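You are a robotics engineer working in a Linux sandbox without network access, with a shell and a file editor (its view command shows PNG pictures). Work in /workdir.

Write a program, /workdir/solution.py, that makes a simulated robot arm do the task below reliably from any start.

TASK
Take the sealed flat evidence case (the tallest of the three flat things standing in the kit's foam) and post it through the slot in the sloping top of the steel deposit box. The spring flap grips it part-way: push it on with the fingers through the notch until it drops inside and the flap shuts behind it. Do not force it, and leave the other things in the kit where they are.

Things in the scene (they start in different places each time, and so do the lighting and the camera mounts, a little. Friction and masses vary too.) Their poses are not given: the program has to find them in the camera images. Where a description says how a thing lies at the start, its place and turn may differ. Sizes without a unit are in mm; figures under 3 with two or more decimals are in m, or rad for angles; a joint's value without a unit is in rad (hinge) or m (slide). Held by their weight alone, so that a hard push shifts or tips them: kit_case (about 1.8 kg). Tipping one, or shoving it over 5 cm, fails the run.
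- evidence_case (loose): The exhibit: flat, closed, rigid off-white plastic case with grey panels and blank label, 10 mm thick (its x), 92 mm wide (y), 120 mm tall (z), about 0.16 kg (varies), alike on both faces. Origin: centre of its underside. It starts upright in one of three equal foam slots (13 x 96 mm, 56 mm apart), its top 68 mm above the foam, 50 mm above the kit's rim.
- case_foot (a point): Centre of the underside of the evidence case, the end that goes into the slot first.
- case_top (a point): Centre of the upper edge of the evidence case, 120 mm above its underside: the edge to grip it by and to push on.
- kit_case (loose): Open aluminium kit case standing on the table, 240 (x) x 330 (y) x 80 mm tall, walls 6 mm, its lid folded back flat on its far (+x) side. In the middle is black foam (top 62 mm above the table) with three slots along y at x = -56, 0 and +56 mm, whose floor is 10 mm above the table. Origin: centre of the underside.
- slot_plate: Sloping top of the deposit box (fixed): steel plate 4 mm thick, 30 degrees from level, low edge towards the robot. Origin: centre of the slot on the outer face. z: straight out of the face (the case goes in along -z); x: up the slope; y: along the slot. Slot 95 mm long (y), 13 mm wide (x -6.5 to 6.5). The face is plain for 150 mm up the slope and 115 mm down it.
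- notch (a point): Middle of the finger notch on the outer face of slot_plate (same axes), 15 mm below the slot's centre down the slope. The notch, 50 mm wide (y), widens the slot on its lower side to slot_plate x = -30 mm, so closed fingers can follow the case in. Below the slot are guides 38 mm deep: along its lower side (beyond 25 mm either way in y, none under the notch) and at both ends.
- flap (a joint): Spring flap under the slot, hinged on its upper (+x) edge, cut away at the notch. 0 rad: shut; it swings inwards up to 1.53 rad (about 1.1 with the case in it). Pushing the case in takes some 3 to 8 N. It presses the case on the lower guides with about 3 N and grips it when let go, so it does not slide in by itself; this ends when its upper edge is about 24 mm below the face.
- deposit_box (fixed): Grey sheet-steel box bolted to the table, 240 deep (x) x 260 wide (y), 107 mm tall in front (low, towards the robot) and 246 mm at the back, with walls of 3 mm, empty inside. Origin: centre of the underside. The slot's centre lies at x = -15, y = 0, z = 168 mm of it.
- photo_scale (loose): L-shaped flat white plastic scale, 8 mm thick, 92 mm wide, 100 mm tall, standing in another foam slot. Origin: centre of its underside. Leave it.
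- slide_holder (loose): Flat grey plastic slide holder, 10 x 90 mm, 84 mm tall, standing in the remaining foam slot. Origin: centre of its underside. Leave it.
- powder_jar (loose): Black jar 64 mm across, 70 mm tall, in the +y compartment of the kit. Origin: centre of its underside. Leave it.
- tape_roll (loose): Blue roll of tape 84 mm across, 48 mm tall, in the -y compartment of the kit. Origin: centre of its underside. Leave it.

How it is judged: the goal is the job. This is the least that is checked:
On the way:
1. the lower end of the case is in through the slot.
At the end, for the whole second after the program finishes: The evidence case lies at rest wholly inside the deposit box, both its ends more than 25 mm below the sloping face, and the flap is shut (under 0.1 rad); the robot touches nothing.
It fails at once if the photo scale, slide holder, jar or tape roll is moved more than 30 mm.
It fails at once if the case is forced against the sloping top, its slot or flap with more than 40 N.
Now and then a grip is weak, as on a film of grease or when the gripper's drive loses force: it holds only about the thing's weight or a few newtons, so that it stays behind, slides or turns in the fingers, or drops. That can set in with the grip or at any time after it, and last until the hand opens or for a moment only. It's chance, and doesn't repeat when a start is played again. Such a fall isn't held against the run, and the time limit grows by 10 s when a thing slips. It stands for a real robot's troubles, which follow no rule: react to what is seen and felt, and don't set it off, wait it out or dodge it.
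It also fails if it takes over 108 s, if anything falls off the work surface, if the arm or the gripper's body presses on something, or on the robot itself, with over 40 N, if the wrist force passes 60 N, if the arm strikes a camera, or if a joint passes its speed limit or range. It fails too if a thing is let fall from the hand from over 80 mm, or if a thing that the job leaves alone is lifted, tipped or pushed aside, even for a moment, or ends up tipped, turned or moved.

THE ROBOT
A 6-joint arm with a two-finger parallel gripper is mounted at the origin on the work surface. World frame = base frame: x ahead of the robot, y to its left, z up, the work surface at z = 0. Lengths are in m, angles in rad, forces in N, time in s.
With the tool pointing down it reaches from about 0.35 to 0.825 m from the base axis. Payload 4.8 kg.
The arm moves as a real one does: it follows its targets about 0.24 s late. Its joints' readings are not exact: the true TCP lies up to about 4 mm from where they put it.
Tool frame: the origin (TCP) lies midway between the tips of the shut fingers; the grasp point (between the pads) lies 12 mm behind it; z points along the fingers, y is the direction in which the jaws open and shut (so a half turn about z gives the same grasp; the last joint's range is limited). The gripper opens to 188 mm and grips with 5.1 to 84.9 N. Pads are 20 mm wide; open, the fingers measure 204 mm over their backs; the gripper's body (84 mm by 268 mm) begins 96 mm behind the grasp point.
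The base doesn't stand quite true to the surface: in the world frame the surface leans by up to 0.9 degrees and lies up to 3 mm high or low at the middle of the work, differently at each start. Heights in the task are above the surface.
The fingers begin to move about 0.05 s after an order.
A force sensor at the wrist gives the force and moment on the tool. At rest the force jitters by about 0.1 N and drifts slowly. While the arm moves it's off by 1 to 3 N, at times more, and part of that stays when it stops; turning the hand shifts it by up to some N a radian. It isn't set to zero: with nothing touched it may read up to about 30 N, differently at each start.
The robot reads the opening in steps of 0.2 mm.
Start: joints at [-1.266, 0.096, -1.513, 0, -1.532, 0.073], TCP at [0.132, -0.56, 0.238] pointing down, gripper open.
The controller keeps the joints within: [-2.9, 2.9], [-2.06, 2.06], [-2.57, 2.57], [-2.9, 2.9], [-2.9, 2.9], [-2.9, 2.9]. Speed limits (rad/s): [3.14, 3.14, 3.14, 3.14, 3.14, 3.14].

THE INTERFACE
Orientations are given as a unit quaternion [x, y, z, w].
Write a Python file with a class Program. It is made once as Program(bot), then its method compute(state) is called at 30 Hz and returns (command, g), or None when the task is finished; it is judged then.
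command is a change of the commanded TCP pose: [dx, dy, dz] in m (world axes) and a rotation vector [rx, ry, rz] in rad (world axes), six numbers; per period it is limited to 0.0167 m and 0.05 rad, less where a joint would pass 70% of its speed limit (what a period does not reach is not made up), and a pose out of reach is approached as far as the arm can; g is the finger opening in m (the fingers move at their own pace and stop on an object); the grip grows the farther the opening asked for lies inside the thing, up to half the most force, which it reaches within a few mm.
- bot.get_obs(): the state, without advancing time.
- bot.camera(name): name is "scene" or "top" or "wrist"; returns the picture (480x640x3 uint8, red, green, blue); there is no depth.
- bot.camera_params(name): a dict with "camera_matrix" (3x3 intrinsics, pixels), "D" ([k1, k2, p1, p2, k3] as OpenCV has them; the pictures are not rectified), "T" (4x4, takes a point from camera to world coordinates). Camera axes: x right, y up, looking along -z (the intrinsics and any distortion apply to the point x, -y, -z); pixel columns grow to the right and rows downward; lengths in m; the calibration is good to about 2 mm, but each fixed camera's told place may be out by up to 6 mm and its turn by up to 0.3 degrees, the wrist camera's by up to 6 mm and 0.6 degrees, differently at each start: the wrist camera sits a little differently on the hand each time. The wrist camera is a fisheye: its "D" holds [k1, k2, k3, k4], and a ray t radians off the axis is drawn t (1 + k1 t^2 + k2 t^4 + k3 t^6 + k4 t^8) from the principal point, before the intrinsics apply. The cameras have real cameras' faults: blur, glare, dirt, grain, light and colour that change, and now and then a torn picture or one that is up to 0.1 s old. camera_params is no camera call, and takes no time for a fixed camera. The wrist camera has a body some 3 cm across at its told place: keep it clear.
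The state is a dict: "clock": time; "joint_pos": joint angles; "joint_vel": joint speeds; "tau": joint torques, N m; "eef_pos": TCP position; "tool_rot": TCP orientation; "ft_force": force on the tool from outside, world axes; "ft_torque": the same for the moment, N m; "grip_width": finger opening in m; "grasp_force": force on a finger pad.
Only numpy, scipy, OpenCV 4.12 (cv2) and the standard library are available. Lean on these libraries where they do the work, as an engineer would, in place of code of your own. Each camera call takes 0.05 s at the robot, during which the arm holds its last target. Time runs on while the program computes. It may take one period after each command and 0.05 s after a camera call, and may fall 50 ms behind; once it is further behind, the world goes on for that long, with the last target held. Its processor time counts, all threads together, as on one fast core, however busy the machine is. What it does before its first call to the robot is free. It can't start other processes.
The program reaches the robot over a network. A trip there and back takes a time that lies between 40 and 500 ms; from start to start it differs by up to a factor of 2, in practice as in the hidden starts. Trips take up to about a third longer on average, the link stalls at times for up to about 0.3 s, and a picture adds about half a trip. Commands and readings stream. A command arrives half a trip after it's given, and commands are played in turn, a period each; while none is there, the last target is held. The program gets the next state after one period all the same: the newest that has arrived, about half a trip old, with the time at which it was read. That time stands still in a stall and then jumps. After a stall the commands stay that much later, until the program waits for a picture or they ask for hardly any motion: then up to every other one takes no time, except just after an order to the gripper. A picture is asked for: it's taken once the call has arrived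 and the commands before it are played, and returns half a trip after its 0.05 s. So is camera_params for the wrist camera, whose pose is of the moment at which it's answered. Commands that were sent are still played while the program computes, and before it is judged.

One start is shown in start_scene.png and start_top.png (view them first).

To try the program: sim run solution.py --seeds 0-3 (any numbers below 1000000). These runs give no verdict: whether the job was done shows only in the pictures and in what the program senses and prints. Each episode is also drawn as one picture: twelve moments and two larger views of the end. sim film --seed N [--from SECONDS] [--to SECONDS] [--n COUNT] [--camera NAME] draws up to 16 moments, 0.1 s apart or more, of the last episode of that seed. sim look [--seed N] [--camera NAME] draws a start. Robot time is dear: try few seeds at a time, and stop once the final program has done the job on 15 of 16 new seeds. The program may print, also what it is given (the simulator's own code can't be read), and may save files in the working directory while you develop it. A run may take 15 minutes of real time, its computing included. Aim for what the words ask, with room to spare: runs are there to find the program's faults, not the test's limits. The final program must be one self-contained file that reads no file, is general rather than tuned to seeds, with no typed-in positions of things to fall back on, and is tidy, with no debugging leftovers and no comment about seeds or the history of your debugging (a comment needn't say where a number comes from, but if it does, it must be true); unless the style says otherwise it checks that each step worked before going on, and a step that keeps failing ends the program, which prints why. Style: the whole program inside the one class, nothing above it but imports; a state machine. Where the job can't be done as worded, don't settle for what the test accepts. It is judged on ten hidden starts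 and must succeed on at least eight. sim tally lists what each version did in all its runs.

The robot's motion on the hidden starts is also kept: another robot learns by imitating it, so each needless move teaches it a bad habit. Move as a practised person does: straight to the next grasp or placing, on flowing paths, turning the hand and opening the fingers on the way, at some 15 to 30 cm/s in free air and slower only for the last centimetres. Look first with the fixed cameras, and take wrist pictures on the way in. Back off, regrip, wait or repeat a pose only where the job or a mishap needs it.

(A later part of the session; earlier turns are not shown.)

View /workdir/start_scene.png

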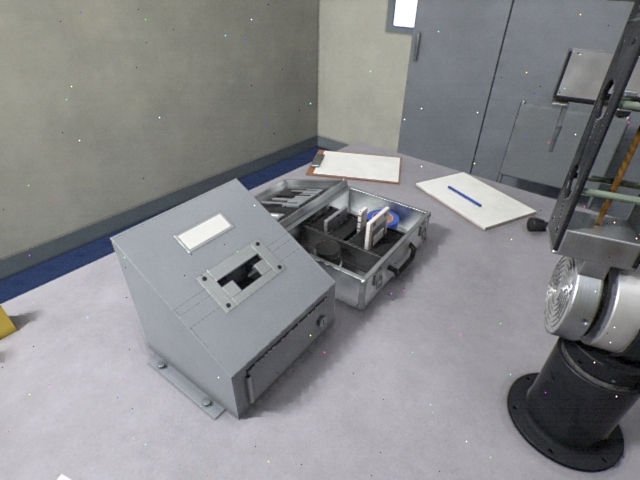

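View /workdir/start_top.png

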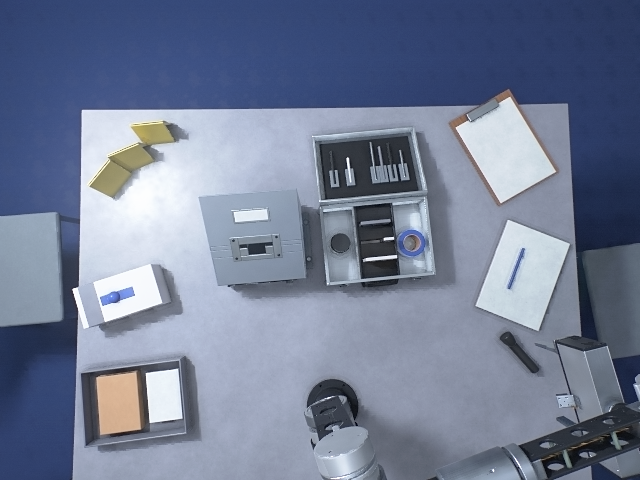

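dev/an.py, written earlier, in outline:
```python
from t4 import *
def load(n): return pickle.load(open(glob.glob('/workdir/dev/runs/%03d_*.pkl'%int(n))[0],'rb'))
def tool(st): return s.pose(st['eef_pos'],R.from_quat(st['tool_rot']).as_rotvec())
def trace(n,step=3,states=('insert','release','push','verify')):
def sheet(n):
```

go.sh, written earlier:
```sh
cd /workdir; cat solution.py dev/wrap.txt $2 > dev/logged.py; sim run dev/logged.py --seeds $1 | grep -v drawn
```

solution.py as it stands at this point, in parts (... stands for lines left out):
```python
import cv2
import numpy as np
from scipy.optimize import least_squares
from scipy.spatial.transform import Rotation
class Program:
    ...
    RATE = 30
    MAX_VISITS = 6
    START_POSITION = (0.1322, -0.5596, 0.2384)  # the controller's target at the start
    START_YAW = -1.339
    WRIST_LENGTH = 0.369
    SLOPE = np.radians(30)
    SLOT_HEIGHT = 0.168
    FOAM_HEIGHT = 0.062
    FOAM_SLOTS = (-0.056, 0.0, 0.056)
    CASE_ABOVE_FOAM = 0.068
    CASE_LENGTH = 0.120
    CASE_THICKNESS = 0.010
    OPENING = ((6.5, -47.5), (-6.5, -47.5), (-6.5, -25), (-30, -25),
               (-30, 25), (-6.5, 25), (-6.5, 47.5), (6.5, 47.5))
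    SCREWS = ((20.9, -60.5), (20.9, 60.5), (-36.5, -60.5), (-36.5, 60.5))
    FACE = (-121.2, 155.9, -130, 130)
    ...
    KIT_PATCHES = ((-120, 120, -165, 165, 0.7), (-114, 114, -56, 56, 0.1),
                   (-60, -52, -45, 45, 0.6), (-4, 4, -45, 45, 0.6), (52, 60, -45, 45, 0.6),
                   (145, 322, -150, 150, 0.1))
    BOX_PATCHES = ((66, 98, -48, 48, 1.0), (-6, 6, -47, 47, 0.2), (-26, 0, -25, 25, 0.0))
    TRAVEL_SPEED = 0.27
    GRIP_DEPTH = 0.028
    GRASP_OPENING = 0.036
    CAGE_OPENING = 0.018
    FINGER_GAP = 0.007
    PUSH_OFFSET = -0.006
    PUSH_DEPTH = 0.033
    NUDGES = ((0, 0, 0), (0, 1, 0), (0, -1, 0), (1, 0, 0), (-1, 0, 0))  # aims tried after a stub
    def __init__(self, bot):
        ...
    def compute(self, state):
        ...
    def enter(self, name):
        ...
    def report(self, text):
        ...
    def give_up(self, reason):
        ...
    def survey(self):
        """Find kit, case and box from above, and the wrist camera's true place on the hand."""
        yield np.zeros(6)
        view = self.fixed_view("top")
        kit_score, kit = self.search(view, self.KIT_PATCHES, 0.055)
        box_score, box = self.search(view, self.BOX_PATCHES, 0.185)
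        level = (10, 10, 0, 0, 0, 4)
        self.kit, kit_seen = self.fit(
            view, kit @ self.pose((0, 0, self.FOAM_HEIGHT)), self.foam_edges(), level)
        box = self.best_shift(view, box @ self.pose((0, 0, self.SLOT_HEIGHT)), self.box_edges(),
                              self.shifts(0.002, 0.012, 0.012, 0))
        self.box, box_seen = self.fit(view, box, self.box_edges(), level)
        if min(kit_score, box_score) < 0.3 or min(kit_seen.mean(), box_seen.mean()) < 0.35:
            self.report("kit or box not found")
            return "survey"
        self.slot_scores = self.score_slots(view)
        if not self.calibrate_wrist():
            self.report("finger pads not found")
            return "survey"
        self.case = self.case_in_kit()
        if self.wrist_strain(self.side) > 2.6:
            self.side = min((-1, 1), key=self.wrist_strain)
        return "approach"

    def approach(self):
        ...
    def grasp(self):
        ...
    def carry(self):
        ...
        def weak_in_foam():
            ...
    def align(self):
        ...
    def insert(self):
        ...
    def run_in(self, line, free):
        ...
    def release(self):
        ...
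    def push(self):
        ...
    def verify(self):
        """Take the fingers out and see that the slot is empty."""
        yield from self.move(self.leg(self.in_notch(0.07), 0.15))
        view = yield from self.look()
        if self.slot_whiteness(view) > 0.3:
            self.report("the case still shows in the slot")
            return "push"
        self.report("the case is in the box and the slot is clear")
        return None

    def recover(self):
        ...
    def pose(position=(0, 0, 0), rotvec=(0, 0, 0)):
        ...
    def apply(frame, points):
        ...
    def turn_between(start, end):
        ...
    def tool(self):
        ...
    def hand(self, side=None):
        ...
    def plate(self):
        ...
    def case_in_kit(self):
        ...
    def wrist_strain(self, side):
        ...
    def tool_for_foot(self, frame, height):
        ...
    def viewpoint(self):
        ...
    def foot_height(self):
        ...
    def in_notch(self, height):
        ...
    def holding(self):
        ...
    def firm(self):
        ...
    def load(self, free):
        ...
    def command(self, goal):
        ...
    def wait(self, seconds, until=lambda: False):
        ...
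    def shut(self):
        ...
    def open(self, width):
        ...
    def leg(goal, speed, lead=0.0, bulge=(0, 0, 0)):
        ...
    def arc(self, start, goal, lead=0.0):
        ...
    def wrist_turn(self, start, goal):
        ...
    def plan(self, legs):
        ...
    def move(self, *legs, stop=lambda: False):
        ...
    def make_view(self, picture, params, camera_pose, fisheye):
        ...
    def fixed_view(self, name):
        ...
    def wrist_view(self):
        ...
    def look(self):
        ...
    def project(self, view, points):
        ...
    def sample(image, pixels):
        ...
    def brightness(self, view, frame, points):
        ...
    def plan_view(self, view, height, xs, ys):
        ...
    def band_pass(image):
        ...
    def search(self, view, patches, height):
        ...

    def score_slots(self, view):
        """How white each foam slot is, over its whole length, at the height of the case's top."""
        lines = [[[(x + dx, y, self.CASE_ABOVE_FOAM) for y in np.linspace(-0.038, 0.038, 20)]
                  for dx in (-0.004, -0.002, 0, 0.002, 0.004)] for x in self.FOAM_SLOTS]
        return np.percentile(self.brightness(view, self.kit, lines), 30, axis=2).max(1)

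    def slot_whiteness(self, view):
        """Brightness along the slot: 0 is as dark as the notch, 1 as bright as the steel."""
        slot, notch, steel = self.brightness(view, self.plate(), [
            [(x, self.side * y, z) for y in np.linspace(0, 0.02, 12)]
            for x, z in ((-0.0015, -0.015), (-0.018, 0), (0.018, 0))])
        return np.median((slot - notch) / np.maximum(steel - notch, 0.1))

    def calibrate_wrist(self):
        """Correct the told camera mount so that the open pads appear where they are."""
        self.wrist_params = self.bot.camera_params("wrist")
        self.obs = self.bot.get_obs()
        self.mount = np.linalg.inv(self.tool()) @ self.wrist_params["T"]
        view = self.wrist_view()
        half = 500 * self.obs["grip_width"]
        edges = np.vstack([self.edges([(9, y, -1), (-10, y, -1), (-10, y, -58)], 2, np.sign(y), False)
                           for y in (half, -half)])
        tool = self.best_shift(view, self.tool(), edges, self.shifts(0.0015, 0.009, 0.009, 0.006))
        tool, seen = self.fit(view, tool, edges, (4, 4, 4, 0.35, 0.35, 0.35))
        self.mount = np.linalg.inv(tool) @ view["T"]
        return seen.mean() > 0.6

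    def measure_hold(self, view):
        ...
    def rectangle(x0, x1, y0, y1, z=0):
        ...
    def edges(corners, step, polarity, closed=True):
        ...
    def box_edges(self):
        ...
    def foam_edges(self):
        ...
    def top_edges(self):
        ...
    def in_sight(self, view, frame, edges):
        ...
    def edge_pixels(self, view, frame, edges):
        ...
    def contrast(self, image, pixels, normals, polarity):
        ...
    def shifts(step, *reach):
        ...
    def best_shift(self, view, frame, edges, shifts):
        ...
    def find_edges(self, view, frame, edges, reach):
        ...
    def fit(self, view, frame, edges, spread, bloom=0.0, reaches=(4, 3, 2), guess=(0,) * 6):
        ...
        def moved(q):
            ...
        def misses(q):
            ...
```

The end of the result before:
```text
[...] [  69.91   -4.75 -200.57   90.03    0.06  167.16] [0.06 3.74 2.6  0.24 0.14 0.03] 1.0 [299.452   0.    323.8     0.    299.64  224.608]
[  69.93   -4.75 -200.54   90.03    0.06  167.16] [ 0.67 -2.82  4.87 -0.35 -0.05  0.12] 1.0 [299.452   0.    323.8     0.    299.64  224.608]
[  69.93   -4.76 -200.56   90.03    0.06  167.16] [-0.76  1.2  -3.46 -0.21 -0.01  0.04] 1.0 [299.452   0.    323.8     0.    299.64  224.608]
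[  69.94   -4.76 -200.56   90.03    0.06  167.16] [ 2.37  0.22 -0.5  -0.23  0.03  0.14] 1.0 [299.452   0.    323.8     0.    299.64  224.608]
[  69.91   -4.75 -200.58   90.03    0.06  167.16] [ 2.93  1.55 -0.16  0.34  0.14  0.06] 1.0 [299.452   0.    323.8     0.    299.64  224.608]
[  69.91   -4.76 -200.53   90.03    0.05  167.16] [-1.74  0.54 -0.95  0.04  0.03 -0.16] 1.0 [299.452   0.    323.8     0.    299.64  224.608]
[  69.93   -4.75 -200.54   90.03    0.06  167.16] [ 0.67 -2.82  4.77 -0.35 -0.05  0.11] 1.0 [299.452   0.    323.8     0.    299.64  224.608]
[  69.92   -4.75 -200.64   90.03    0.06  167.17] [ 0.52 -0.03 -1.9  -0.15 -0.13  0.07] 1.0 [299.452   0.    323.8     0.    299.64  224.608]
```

```bash
cd /workdir; python3 - <<'E'
s=open('solution.py').read()
i=s.index("    def slot_whiteness");j=s.index("    def calibrate_wrist")
s=s[:i]+'''    def slot_whiteness(self, view):
        """The step in brightness from the notch to the slot, as a share of that to the steel.

        A case in the slot makes a sharp step; the smooth slope of lens dirt is taken out."""
        slot, beside, notch, steel = self.brightness(view, self.plate(), [
            [(x, self.side * y, z) for y in np.linspace(0, 0.02, 12)]
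            for x, z in ((-0.002, -0.015), (-0.011, -0.015), (-0.020, -0.015), (0.018, 0))])
        return np.median((slot - beside - np.maximum(beside - notch, 0)) / np.maximum(steel - notch, 0.1))

'''+s[j:]
s=s.replace("self.slot_whiteness(view) > 0.3","self.slot_whiteness(view) > 0.25")
open('solution.py','w').write(s)
E
cd dev; python3 replay.py $(seq 0 24) | grep white | tr -d '\n'; echo; cat > sv.py <<'E'
from an import *
L,P,F=load(0);o=[]
for n in range(100,148):
    class B:
        def camera_params(s,c): return P[0]['params'] if c=='top' else P[1]['params']
        def camera(s,c): return cv2.imread(f'looks/{c}_{n}.png')[...,::-1].copy()
        def get_obs(s): return P[1]['snap']['obs']
    q=Program(B());q.obs=B().get_obs();rec=[];fit=q.fit;se=q.search
    def ff(*a,**k): r=fit(*a,**k);rec.append(r[1].mean());return r
    def ss(*a,**k): r=se(*a,**k);rec.append(r[0]);return r
    q.fit=ff;q.search=ss;g=q.survey()
    try:
        while 1:next(g)
    except StopIteration as e:r=e.value
    print(n,r,np.round(rec,2),np.sort(q.slot_scores).round(2),desc(q.kit)[[0,1,3]].round(),desc(q.box)[[0,1,3]].round(),q.side,round(q.wrist_strain(q.side),2) if q.case is not None else '', desc(np.linalg.inv(P[1]['snap']['mount'])@q.mount).round(1) if q.mount is not None else '')
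    v=q.fixed_view('top');im=B().camera('top')
    for fr,e in((q.kit,q.foam_edges()),(q.box,q.box_edges()),(q.case_in_kit(),q.top_edges())):
        for p in q.edge_pixels(v,fr,e)[0][::2]: cv2.circle(im,tuple(np.int32(p*16)),10,(255,0,0),-1,16,4)
    o.append(im[140:330,160:510])
save('a',np.vstack([np.hstack(o[i:i+6]) for i in range(0,48,6)]))
E
python3 sv.py
```

View /workdir/dev/a.png

```text
      white 0.01      white -0.02      white -0.01      white -0.02      white -0.09      white -0.02      white -0.07      white -0.30      white 0.96      white -0.00      white -0.14      white -0.25      white -0.11      white -0.04      white 0.01      white -0.02
100 approach [0.5  0.63 0.98 0.91 1.  ] [0.23 0.71 1.04] [564. 285. -25.] [ 578. -202.   12.] -1 2.5 [ 1.8  3.7  0.9  0.3  0.2 -0.1]
101 approach [0.44 0.7  0.84 0.85 1.  ] [0.51 0.54 0.93] [ 557. -254.   19.] [571. 211.  -6.] -1 2.4 [ 0.3  2.6 -0.6 -0.2  0.   0.1]
102 approach [0.51 0.62 0.99 0.84 1.  ] [0.7  0.79 0.99] [486. 306.   7.] [ 554. -202.    2.] -1 2.11 [ 1.6 -3.9  5.  -0.   0.1  0. ]
103 approach [0.49 0.45 0.89 0.77 1.  ] [0.38 0.58 0.84] [ 582. -139.   10.] [523. 228.   5.] -1 2.24 [-1.7  2.   1.3  0.1  0.1  0. ]
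104 approach [0.44 0.66 0.79 0.91 1.  ] [0.42 0.64 1.  ] [552. 228.   6.] [ 533. -200.   -4.] -1 1.94 [ 2.4  3.2 -0.1  0.1  0.1 -0.1]
105 approach [0.49 0.58 0.99 0.84 1.  ] [0.34 0.75 0.85] [577. 232.   4.] [ 532. -254.   -1.] -1 1.96 [-4.4 -1.1 -0.9 -0.4 -0.  -0. ]
106 approach [0.46 0.57 0.91 0.86 1.  ] [0.17 0.4  0.92] [ 572. -182.  -11.] [547. 203.  -8.] -1 2.48 [ 0.5 -0.1 -1.6 -0.  -0.1 -0. ]
107 approach [0.55 0.58 0.98 0.85 1.  ] [0.17 0.71 0.99] [471. 166.  -9.] [ 552. -227.   13.] -1 2.11 [-1.  -0.5  2.7 -0.4 -0.2 -0.2]
108 approach [0.49 0.67 0.93 0.83 1.  ] [0.65 0.65 0.95] [518. 179. -25.] [ 495. -261.    8.] -1 2.38 [ 1.6  3.   4.7  0.2  0.  -0. ]
109 approach [0.45 0.63 0.91 0.95 1.  ] [0.29 0.6  0.86] [ 539. -271.  -12.] [535. 261.  -2.] -1 2.47 [-4.5 -1.4 -0.7  0.4  0.2 -0.1]
110 approach [0.48 0.71 0.9  0.85 1.  ] [0.56 0.6  0.93] [ 493. -242.   17.] [538. 213.   5.] -1 2.17 [ 1.   3.9 -1.5 -0.   0.  -0.1]
111 approach [0.5  0.7  0.94 0.91 1.  ] [0.39 0.54 0.98] [421. 152.  -8.] [ 553. -235.   13.] -1 2.16 [-0.4  1.9  0.2 -0.4 -0.1 -0.2]
112 approach [0.47 0.72 0.99 0.76 1.  ] [0.38 0.55 0.96] [460. 142. -10.] [ 522. -218.   -9.] -1 2.09 [-2.6 -0.7 -0.9 -0.3 -0.  -0. ]
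113 approach [0.53 0.78 0.94 0.88 1.  ] [0.32 0.61 0.91] [480. 203.   7.] [ 533. -210.  -10.] -1 1.99 [ 0.5 -5.2 -1.1  0.2  0.2 -0. ]
114 approach [0.39 0.79 0.88 0.93 1.  ] [0.31 0.55 0.94] [ 557. -267.   11.] [550. 210.  -1.] -1 2.31 [ 0.6  0.9  4.  -0.1 -0.1 -0.1]
115 approach [0.48 0.68 0.87 0.78 1.  ] [0.54 0.58 0.95] [ 459. -184.    3.] [550. 241.  -2.] -1 2.41 [ 1.5 -4.1  5.7  0.  -0.  -0.2]
116 approach [0.51 0.72 0.99 0.91 1.  ] [0.56 0.74 0.85] [519. 202.   4.] [ 559. -217.    2.] -1 1.97 [ 4.2 -5.1  0.2  0.4  0.  -0.2]
117 approach [0.43 0.77 0.92 0.84 1.  ] [0.27 0.68 1.07] [559. 290. -10.] [ 527. -241.   -4.] -1 2.38 [ 0.7 -3.8  5.1  0.1  0.1 -0. ]
118 approach [0.47 0.48 0.91 0.69 1.  ] [0.41 0.66 0.84] [ 561. -226.   14.] [560. 231.  13.] -1 1.95 [ 3.1 -1.5  2.3  0.3  0.1  0.1]
119 approach [0.56 0.65 0.98 0.79 1.  ] [0.35 0.74 0.88] [565. 128.  -5.] [ 562. -264.  -15.] -1 2.02 [-0.2  5.9 -0.5  0.3  0.1  0.1]
120 approach [0.52 0.8  0.99 0.82 1.  ] [0.35 0.68 0.93] [506. 192. -14.] [ 547. -208.   -4.] -1 2.28 [ 4.  -1.4  1.5  0.2 -0.  -0.2]
121 approach [0.52 0.7  0.93 0.77 1.  ] [0.59 0.65 1.06] [485. 192.  16.] [ 533. -197.   -4.] -1 1.76 [-2.7 -3.  -2.5 -0.2  0.  -0.1]
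122 approach [0.54 0.63 1.   0.86 1.  ] [0.52 0.62 1.06] [533. 187. -15.] [ 581. -220.  -12.] -1 2.33 [-0.1  0.7  4.2  0.2 -0.  -0.1]
123 approach [0.47 0.62 0.97 0.83 1.  ] [0.31 0.54 0.85] [ 484. -167.   11.] [534. 213.  -7.] -1 2.51 [ 1.4  1.4 -1.6 -0.2 -0.  -0.1]
124 approach [0.48 0.67 0.84 0.85 1.  ] [0.34 0.63 0.91] [ 522. -187.   -7.] [537. 232.   2.] -1 2.29 [ 0.1  2.8  3.2 -0.3 -0.1 -0.1]
125 approach [0.45 0.78 0.88 0.92 1.  ] [0.64 0.74 1.05] [571. 292. -15.] [ 534. -219.   11.] -1 2.47 [-1.  -0.7 -0.1  0.  -0.   0.1]
126 approach [0.56 0.6  1.   0.89 1.  ] [0.35 0.77 0.86] [538. 165.  20.] [ 532. -241.   12.] -1 1.62 [ 2.8  1.   1.1 -0.   0.1 -0.2]
127 approach [0.33 0.74 0.91 0.98 1.  ] [0.3  0.66 1.08] [520. 257.  30.] [ 513. -209.    7.] -1 1.61 [ 2.6  1.1  3.4 -0.2 -0.2 -0.2]
128 approach [0.5  0.73 0.94 0.88 1.  ] [0.32 0.49 0.91] [ 473. -227.   -6.] [545. 232.   9.] -1 2.09 [-2.1 -4.1 -0.7  0.2 -0.  -0.1]
129 approach [0.45 0.52 0.9  0.84 1.  ] [0.28 0.59 0.96] [ 577. -281.    6.] [491. 199.  -3.] -1 2.45 [3.5 1.5 3.2 0.1 0.  0.1]
130 approach [0.43 0.75 0.68 0.81 1.  ] [0.11 0.19 0.93] [ 545. -231.  -29.] [504. 220.  -1.] -1 2.42 [-4.6  2.4  2.1 -0.3 -0.  -0.1]
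131 approach [0.45 0.68 0.89 0.86 1.  ] [0.27 0.59 0.91] [531. 148.  -6.] [ 527. -210.    0.] -1 2.05 [ 3.  -2.9  1.4 -0.3 -0.  -0.1]
132 approach [0.52 0.55 0.97 0.79 1.  ] [0.26 0.49 0.92] [ 563. -166.    6.] [471. 236.  13.] -1 2.12 [-1.3 -0.3 -1.5 -0.  -0.1  0.1]
133 approach [0.47 0.76 0.87 0.99 1.  ] [0.27 0.42 0.96] [545. 116.  16.] [ 531. -252.   11.] -1 1.6 [ 1.2 -3.1 -2.4  0.1  0.  -0.2]
134 approach [0.51 0.63 0.94 0.88 1.  ] [0.44 0.52 0.9 ] [ 471. -207.   12.] [551. 240.   4.] -1 2.23 [ 5.1 -4.2  2.3  0.3  0.1  0.1]
135 approach [0.44 0.79 0.99 0.97 1.  ] [0.19 0.64 0.87] [549. 135.  10.] [ 515. -231.   -0.] -1 1.73 [ 2.7 -0.6  6.2 -0.2 -0.1  0.1]
136 approach [0.52 0.75 0.93 0.86 1.  ] [0.31 0.71 0.94] [565. 240. -11.] [ 584. -219.   -9.] -1 2.22 [ 6.1 -2.6  2.6 -0.1 -0.  -0. ]
137 approach [0.47 0.75 1.   0.85 1.  ] [0.32 0.63 0.9 ] [562. 126. -11.] [ 557. -231.   -5.] -1 2.12 [-1.3 -5.6 -0.3  0.2  0.  -0.1]
138 approach [0.47 0.63 0.98 0.81 1.  ] [0.45 0.69 1.01] [479. 225.  15.] [ 573. -197.  -10.] -1 1.85 [ 8.2 -2.3 -0.6 -0.  -0.2 -0.1]
139 approach [0.54 0.59 0.98 0.7  1.  ] [0.31 0.68 0.95] [476. 271.   9.] [ 561. -237.  -11.] -1 2.08 [ 2.5  3.3 -0.8  0.2  0.2 -0. ]
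140 approach [0.5  0.75 0.98 0.86 1.  ] [0.58 0.67 0.93] [557. 299.  -1.] [ 548. -204.  -10.] -1 2.19 [ 2.4 -0.  -1.5 -0.2 -0.  -0.1]
141 approach [0.5  0.76 1.   0.87 1.  ] [0.24 0.47 0.89] [ 525. -192.  -24.] [528. 239.  -7.] -1 2.55 [-0.1  3.8 -2.5  0.   0.1  0. ]
142 approach [0.45 0.67 0.93 0.85 1.  ] [0.23 0.53 0.89] [ 614. -141.   -1.] [493. 215.  -7.] -1 2.58 [-1.1  3.3  0.5 -0.2 -0.2  0.1]
143 approach [0.39 0.69 0.87 0.88 1.  ] [0.5  0.67 1.06] [528. 263. -10.] [ 564. -224.  -12.] -1 2.25 [ 0.  -0.3  4.5 -0.2 -0.   0.1]
144 approach [0.51 0.69 0.93 0.88 1.  ] [0.21 0.53 0.93] [ 526. -184.  -13.] [520. 220.  10.] -1 2.08 [ 2.4 -2.6  6.1  0.4  0.1 -0.2]
145 approach [0.5  0.69 0.97 0.8  1.  ] [0.35 0.61 0.89] [547. 168. -15.] [ 554. -218.    7.] -1 2.24 [-0.4  3.3 -3.2 -0.2 -0.1  0.2]
146 approach [0.47 0.73 0.97 0.9  1.  ] [0.26 0.68 0.95] [497. 317. -20.] [ 560. -230.    5.] 1 2.24 [-4.   2.5  1.6  0.4  0.2 -0. ]
147 approach [0.54 0.69 0.94 0.85 1.  ] [0.22 0.57 0.9 ] [ 573. -212.    3.] [539. 231.   6.] -1 2.19 [-0.6 -1.4  5.4 -0.3 -0.1  0. ]
```

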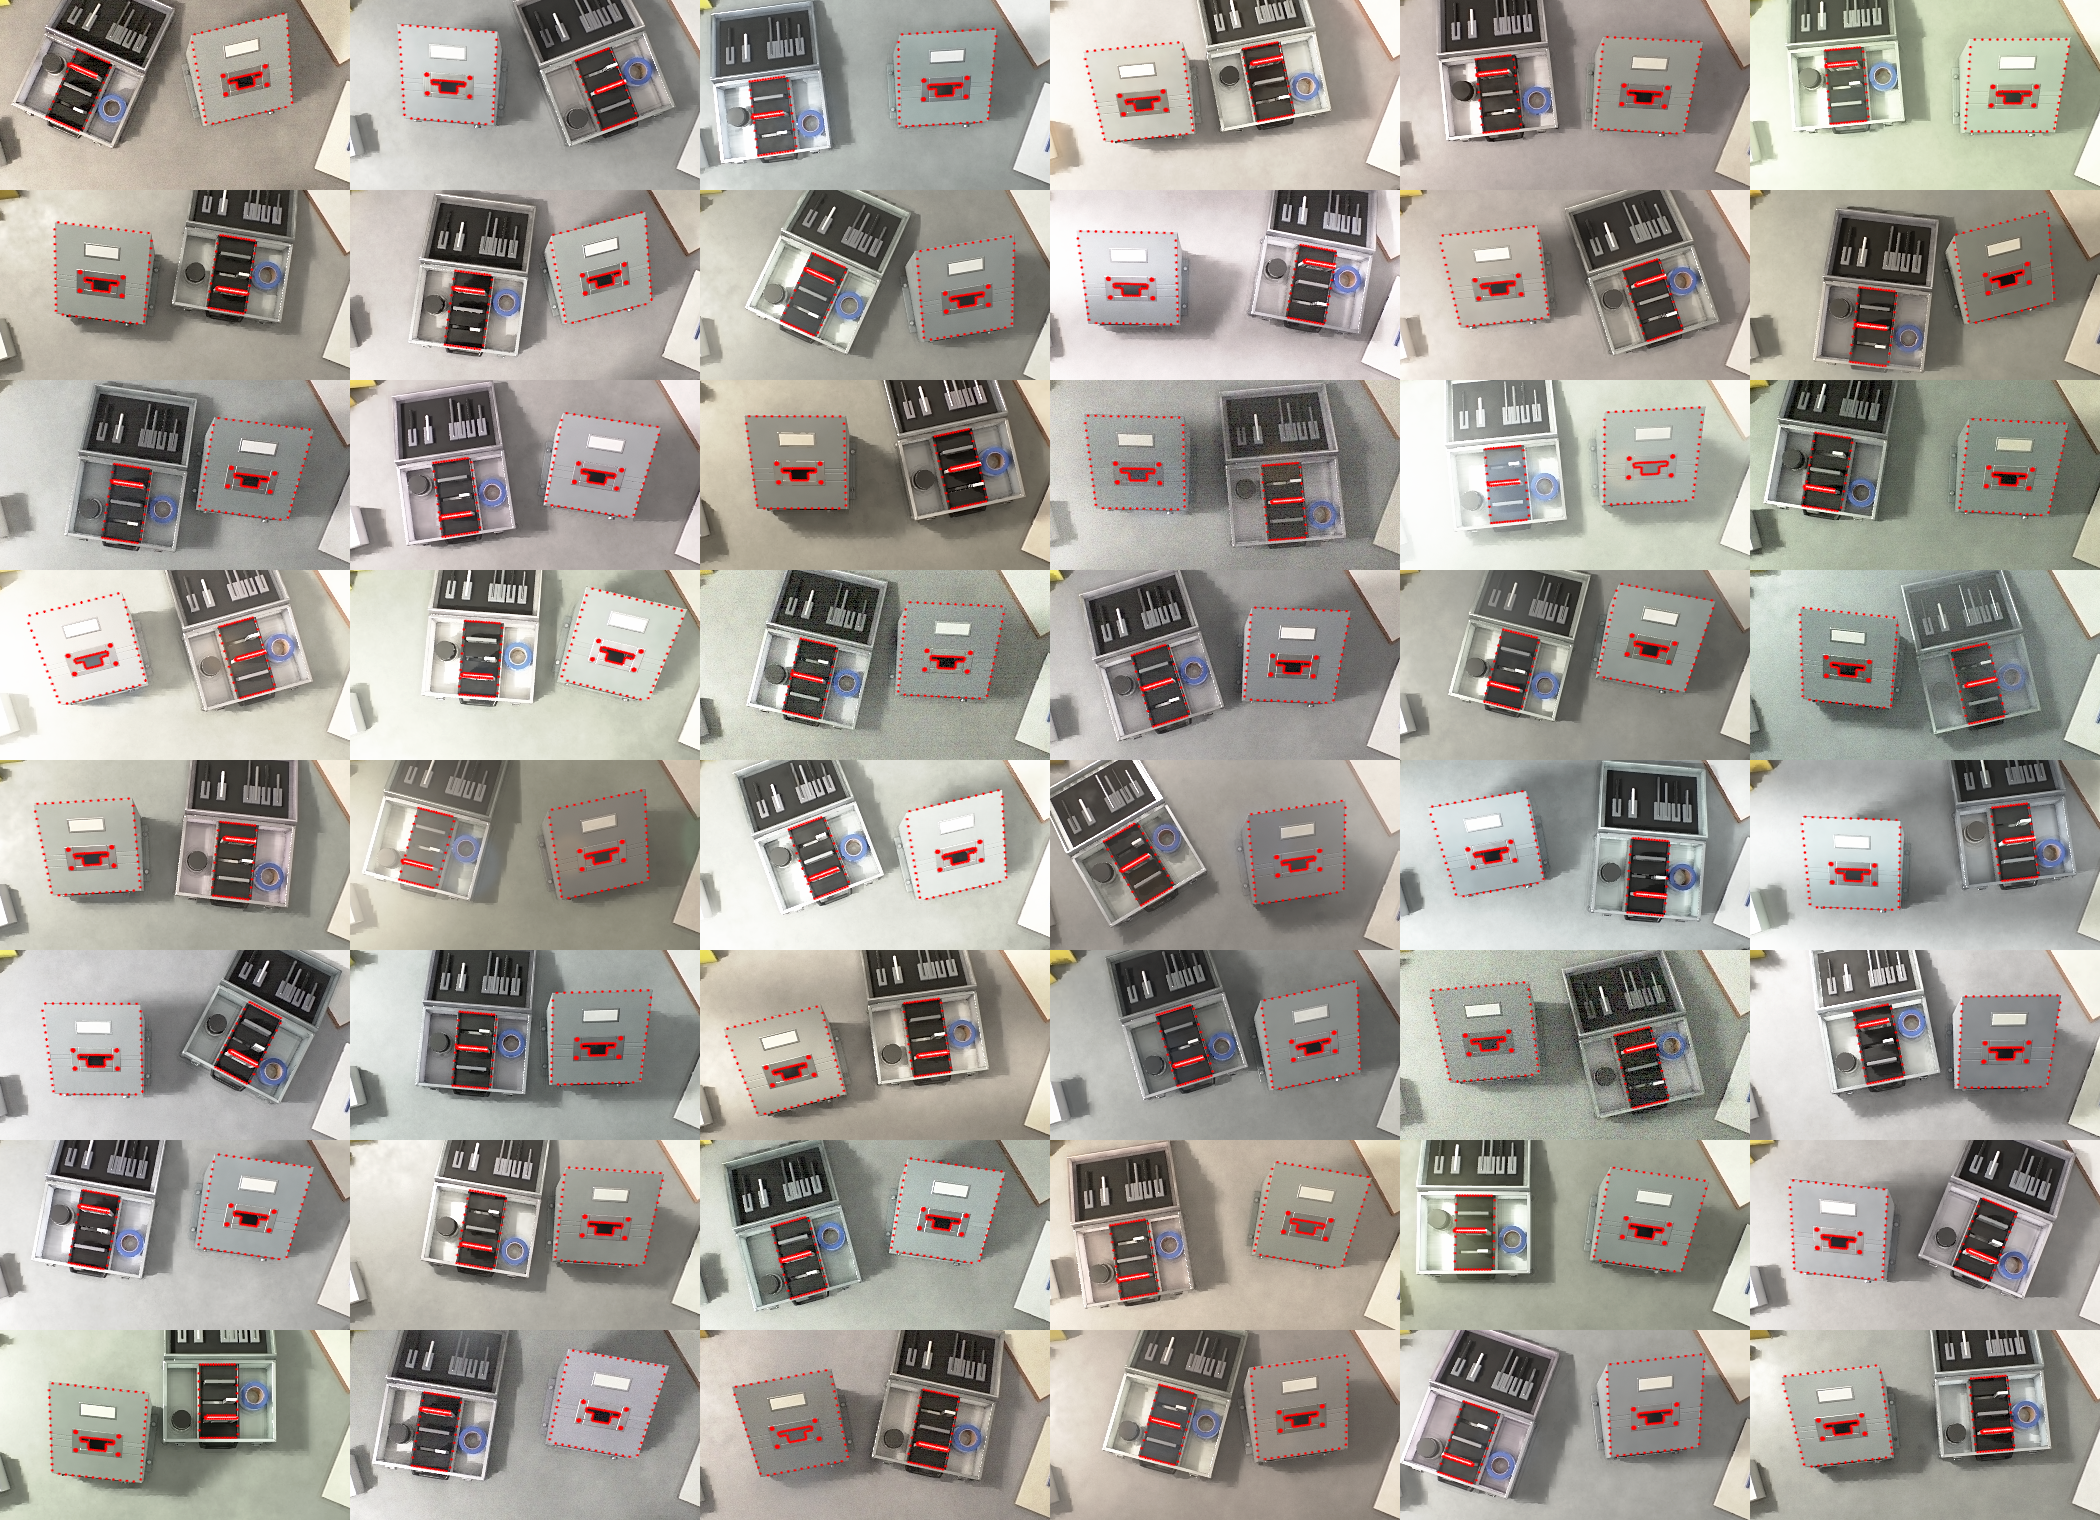

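```bash
cd /workdir; sed -i 's/min(kit_score, box_score) < 0.3 or min(kit_seen.mean(), box_seen.mean()) < 0.35/min(kit_score, box_score) < 0.2 or min(kit_seen.mean(), box_seen.mean()) < 0.4/' solution.py; cd dev; python3 - <<'E'
from an import *
L,P,F=load(0);out=[]
for n in range(100,148):
    v=s.make_view(cv2.imread(f'looks/top_{n}.png')[...,::-1].copy(),P[0]['params'],P[0]['T'],False);row=[]
    for pa,h in((s.KIT_PATCHES,.055),(s.BOX_PATCHES,.185)):
        a,M=s.search(v,pa,h);c=s.project(v,s.apply(M,[(.1 if h<.1 else .03,0,h)]))[0];v2=dict(v,grey=v['grey'].copy())
        bl=cv2.GaussianBlur(v['grey'],(0,0),25);m=np.zeros(bl.shape,'f4');cv2.circle(m,tuple(np.int32(c)),95 if h<.1 else 45,1,-1);m=cv2.GaussianBlur(m,(0,0),6)
        v2['grey']=m*bl+(1-m)*v['grey'];row+=[a,s.search(v2,pa,h)[0]]
    out.append(row)
out=np.array(out);print(out.min(0),out.max(0),(out[:,0]-out[:,1]).min(),(out[:,2]-out[:,3]).min())
E
cat > inj.txt <<'E'
P2=Program
class Program(P2):
    t=0;on=False;used=False
    def compute(s,st):
        if MODE=='short': s.PUSH_DEPTH=.012 if s.visits.get('push',0)<1 else .033
        if MODE=='stub' and s.state=='carry': s.nudge=np.array([0,.004,0])
        if MODE in('slid','slidfelt'):
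            if s.state in('survey','approach'): s.GRIP_DEPTH=.011
            if s.state=='carry' and not s.used:
                s.used=True;s.GRIP_DEPTH=.028;s.hold=s.hold@s.pose((0,0,.017));s.may_have_slid=MODE=='slidfelt'
        r=P2.compute(s,st)
        if r is None: return r
        if MODE in('lift','ins','back'):
            if s.state=={'ins':'insert'}.get(MODE,'carry'): s.t+=1
            if s.t>{'lift':3,'ins':75,'back':14}[MODE] and not s.used: s.on=s.used=True
            if s.opening>.012: s.on=False
            if s.on and MODE=='back' and s.t>24: s.on=False
            if s.on: return r[0],(.0115 if MODE=='back' else .00993)
        return r
E
i=30; for m in lift ins back short stub slid; do (cat inj.txt; echo "MODE='$m'") > d.txt; echo == $m; sh go.sh $i-$i dev/d.txt | grep -v -e printed -e '1 run' | sed 's/(forces.*limit)//'; i=$((i+1)); done
```

```text
[0.3283 0.1729 0.4544 0.3775] [0.5604 0.3525 0.8003 0.5118] 0.040415942668914795 0.006964921951293945
== lift
seed 30: ran (27.42 s, 0.13 s of it while the program computed)
  peaks : {'wrist_N': 6.31, 'joint_speed': 0.25}
    LOG 025_2587
     25.9 s, verify: the case is in the box and the slot is clear
== ins
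seed 31: ran (23.52 s, 0.18 s of it while the program computed)
  peaks : {'wrist_N': 9.24, 'joint_speed': 0.25}
    LOG 026_3514
     22.1 s, verify: the case is in the box and the slot is clear
== back
seed 32: stopped at 8.79 s: the program stopped with an error, or used up its computing time (8.79 s, 0.12 s of it while the program computed)
  peaks : {'wrist_N': 8.47, 'joint_speed': 0.22}
    Traceback (most recent call last):
      File "/workdir/dev/logged.py", line 741, in compute
        r=P2.compute(s,st)
      File "/workdir/dev/logged.py", line 728, in compute
        r=Base.compute(s,st)
      File "/workdir/dev/logged.py", line 76, in compute
        return next(self.steps), self.opening
               ~~~~^^^^^^^^^^^^
    TypeError: 'str' object is not an iterator
    LOG 027_4433
      8.6 s, recover: the case slipped out of the fingers over its foam slot
== short
seed 33: ran (25.52 s, 0.11 s of it while the program computed)
  peaks : {'wrist_N': 6.54, 'joint_speed': 0.27}
    LOG 028_5196
     19.6 s, verify: the case still shows in the slot
     24.1 s, verify: the case is in the box and the slot is clear
== stub
seed 34: ran (35.53 s, 0.17 s of it while the program computed)
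  peaks : {'wrist_N': 17.82, 'joint_speed': 0.37}
    LOG 029_6118
      8.5 s, carry: the grip is weak, taking hold anew
     19.6 s, insert: the case catches with 13 N, backing out
     34.1 s, verify: the case is in the box and the slot is clear
== slid
seed 35: ran (24.47 s, 0.2 s of it while the program computed)
  peaks : {'wrist_N': 4.37, 'joint_speed': 0.29}
    LOG 030_7048
     22.9 s, verify: the case is in the box and the slot is clear
```

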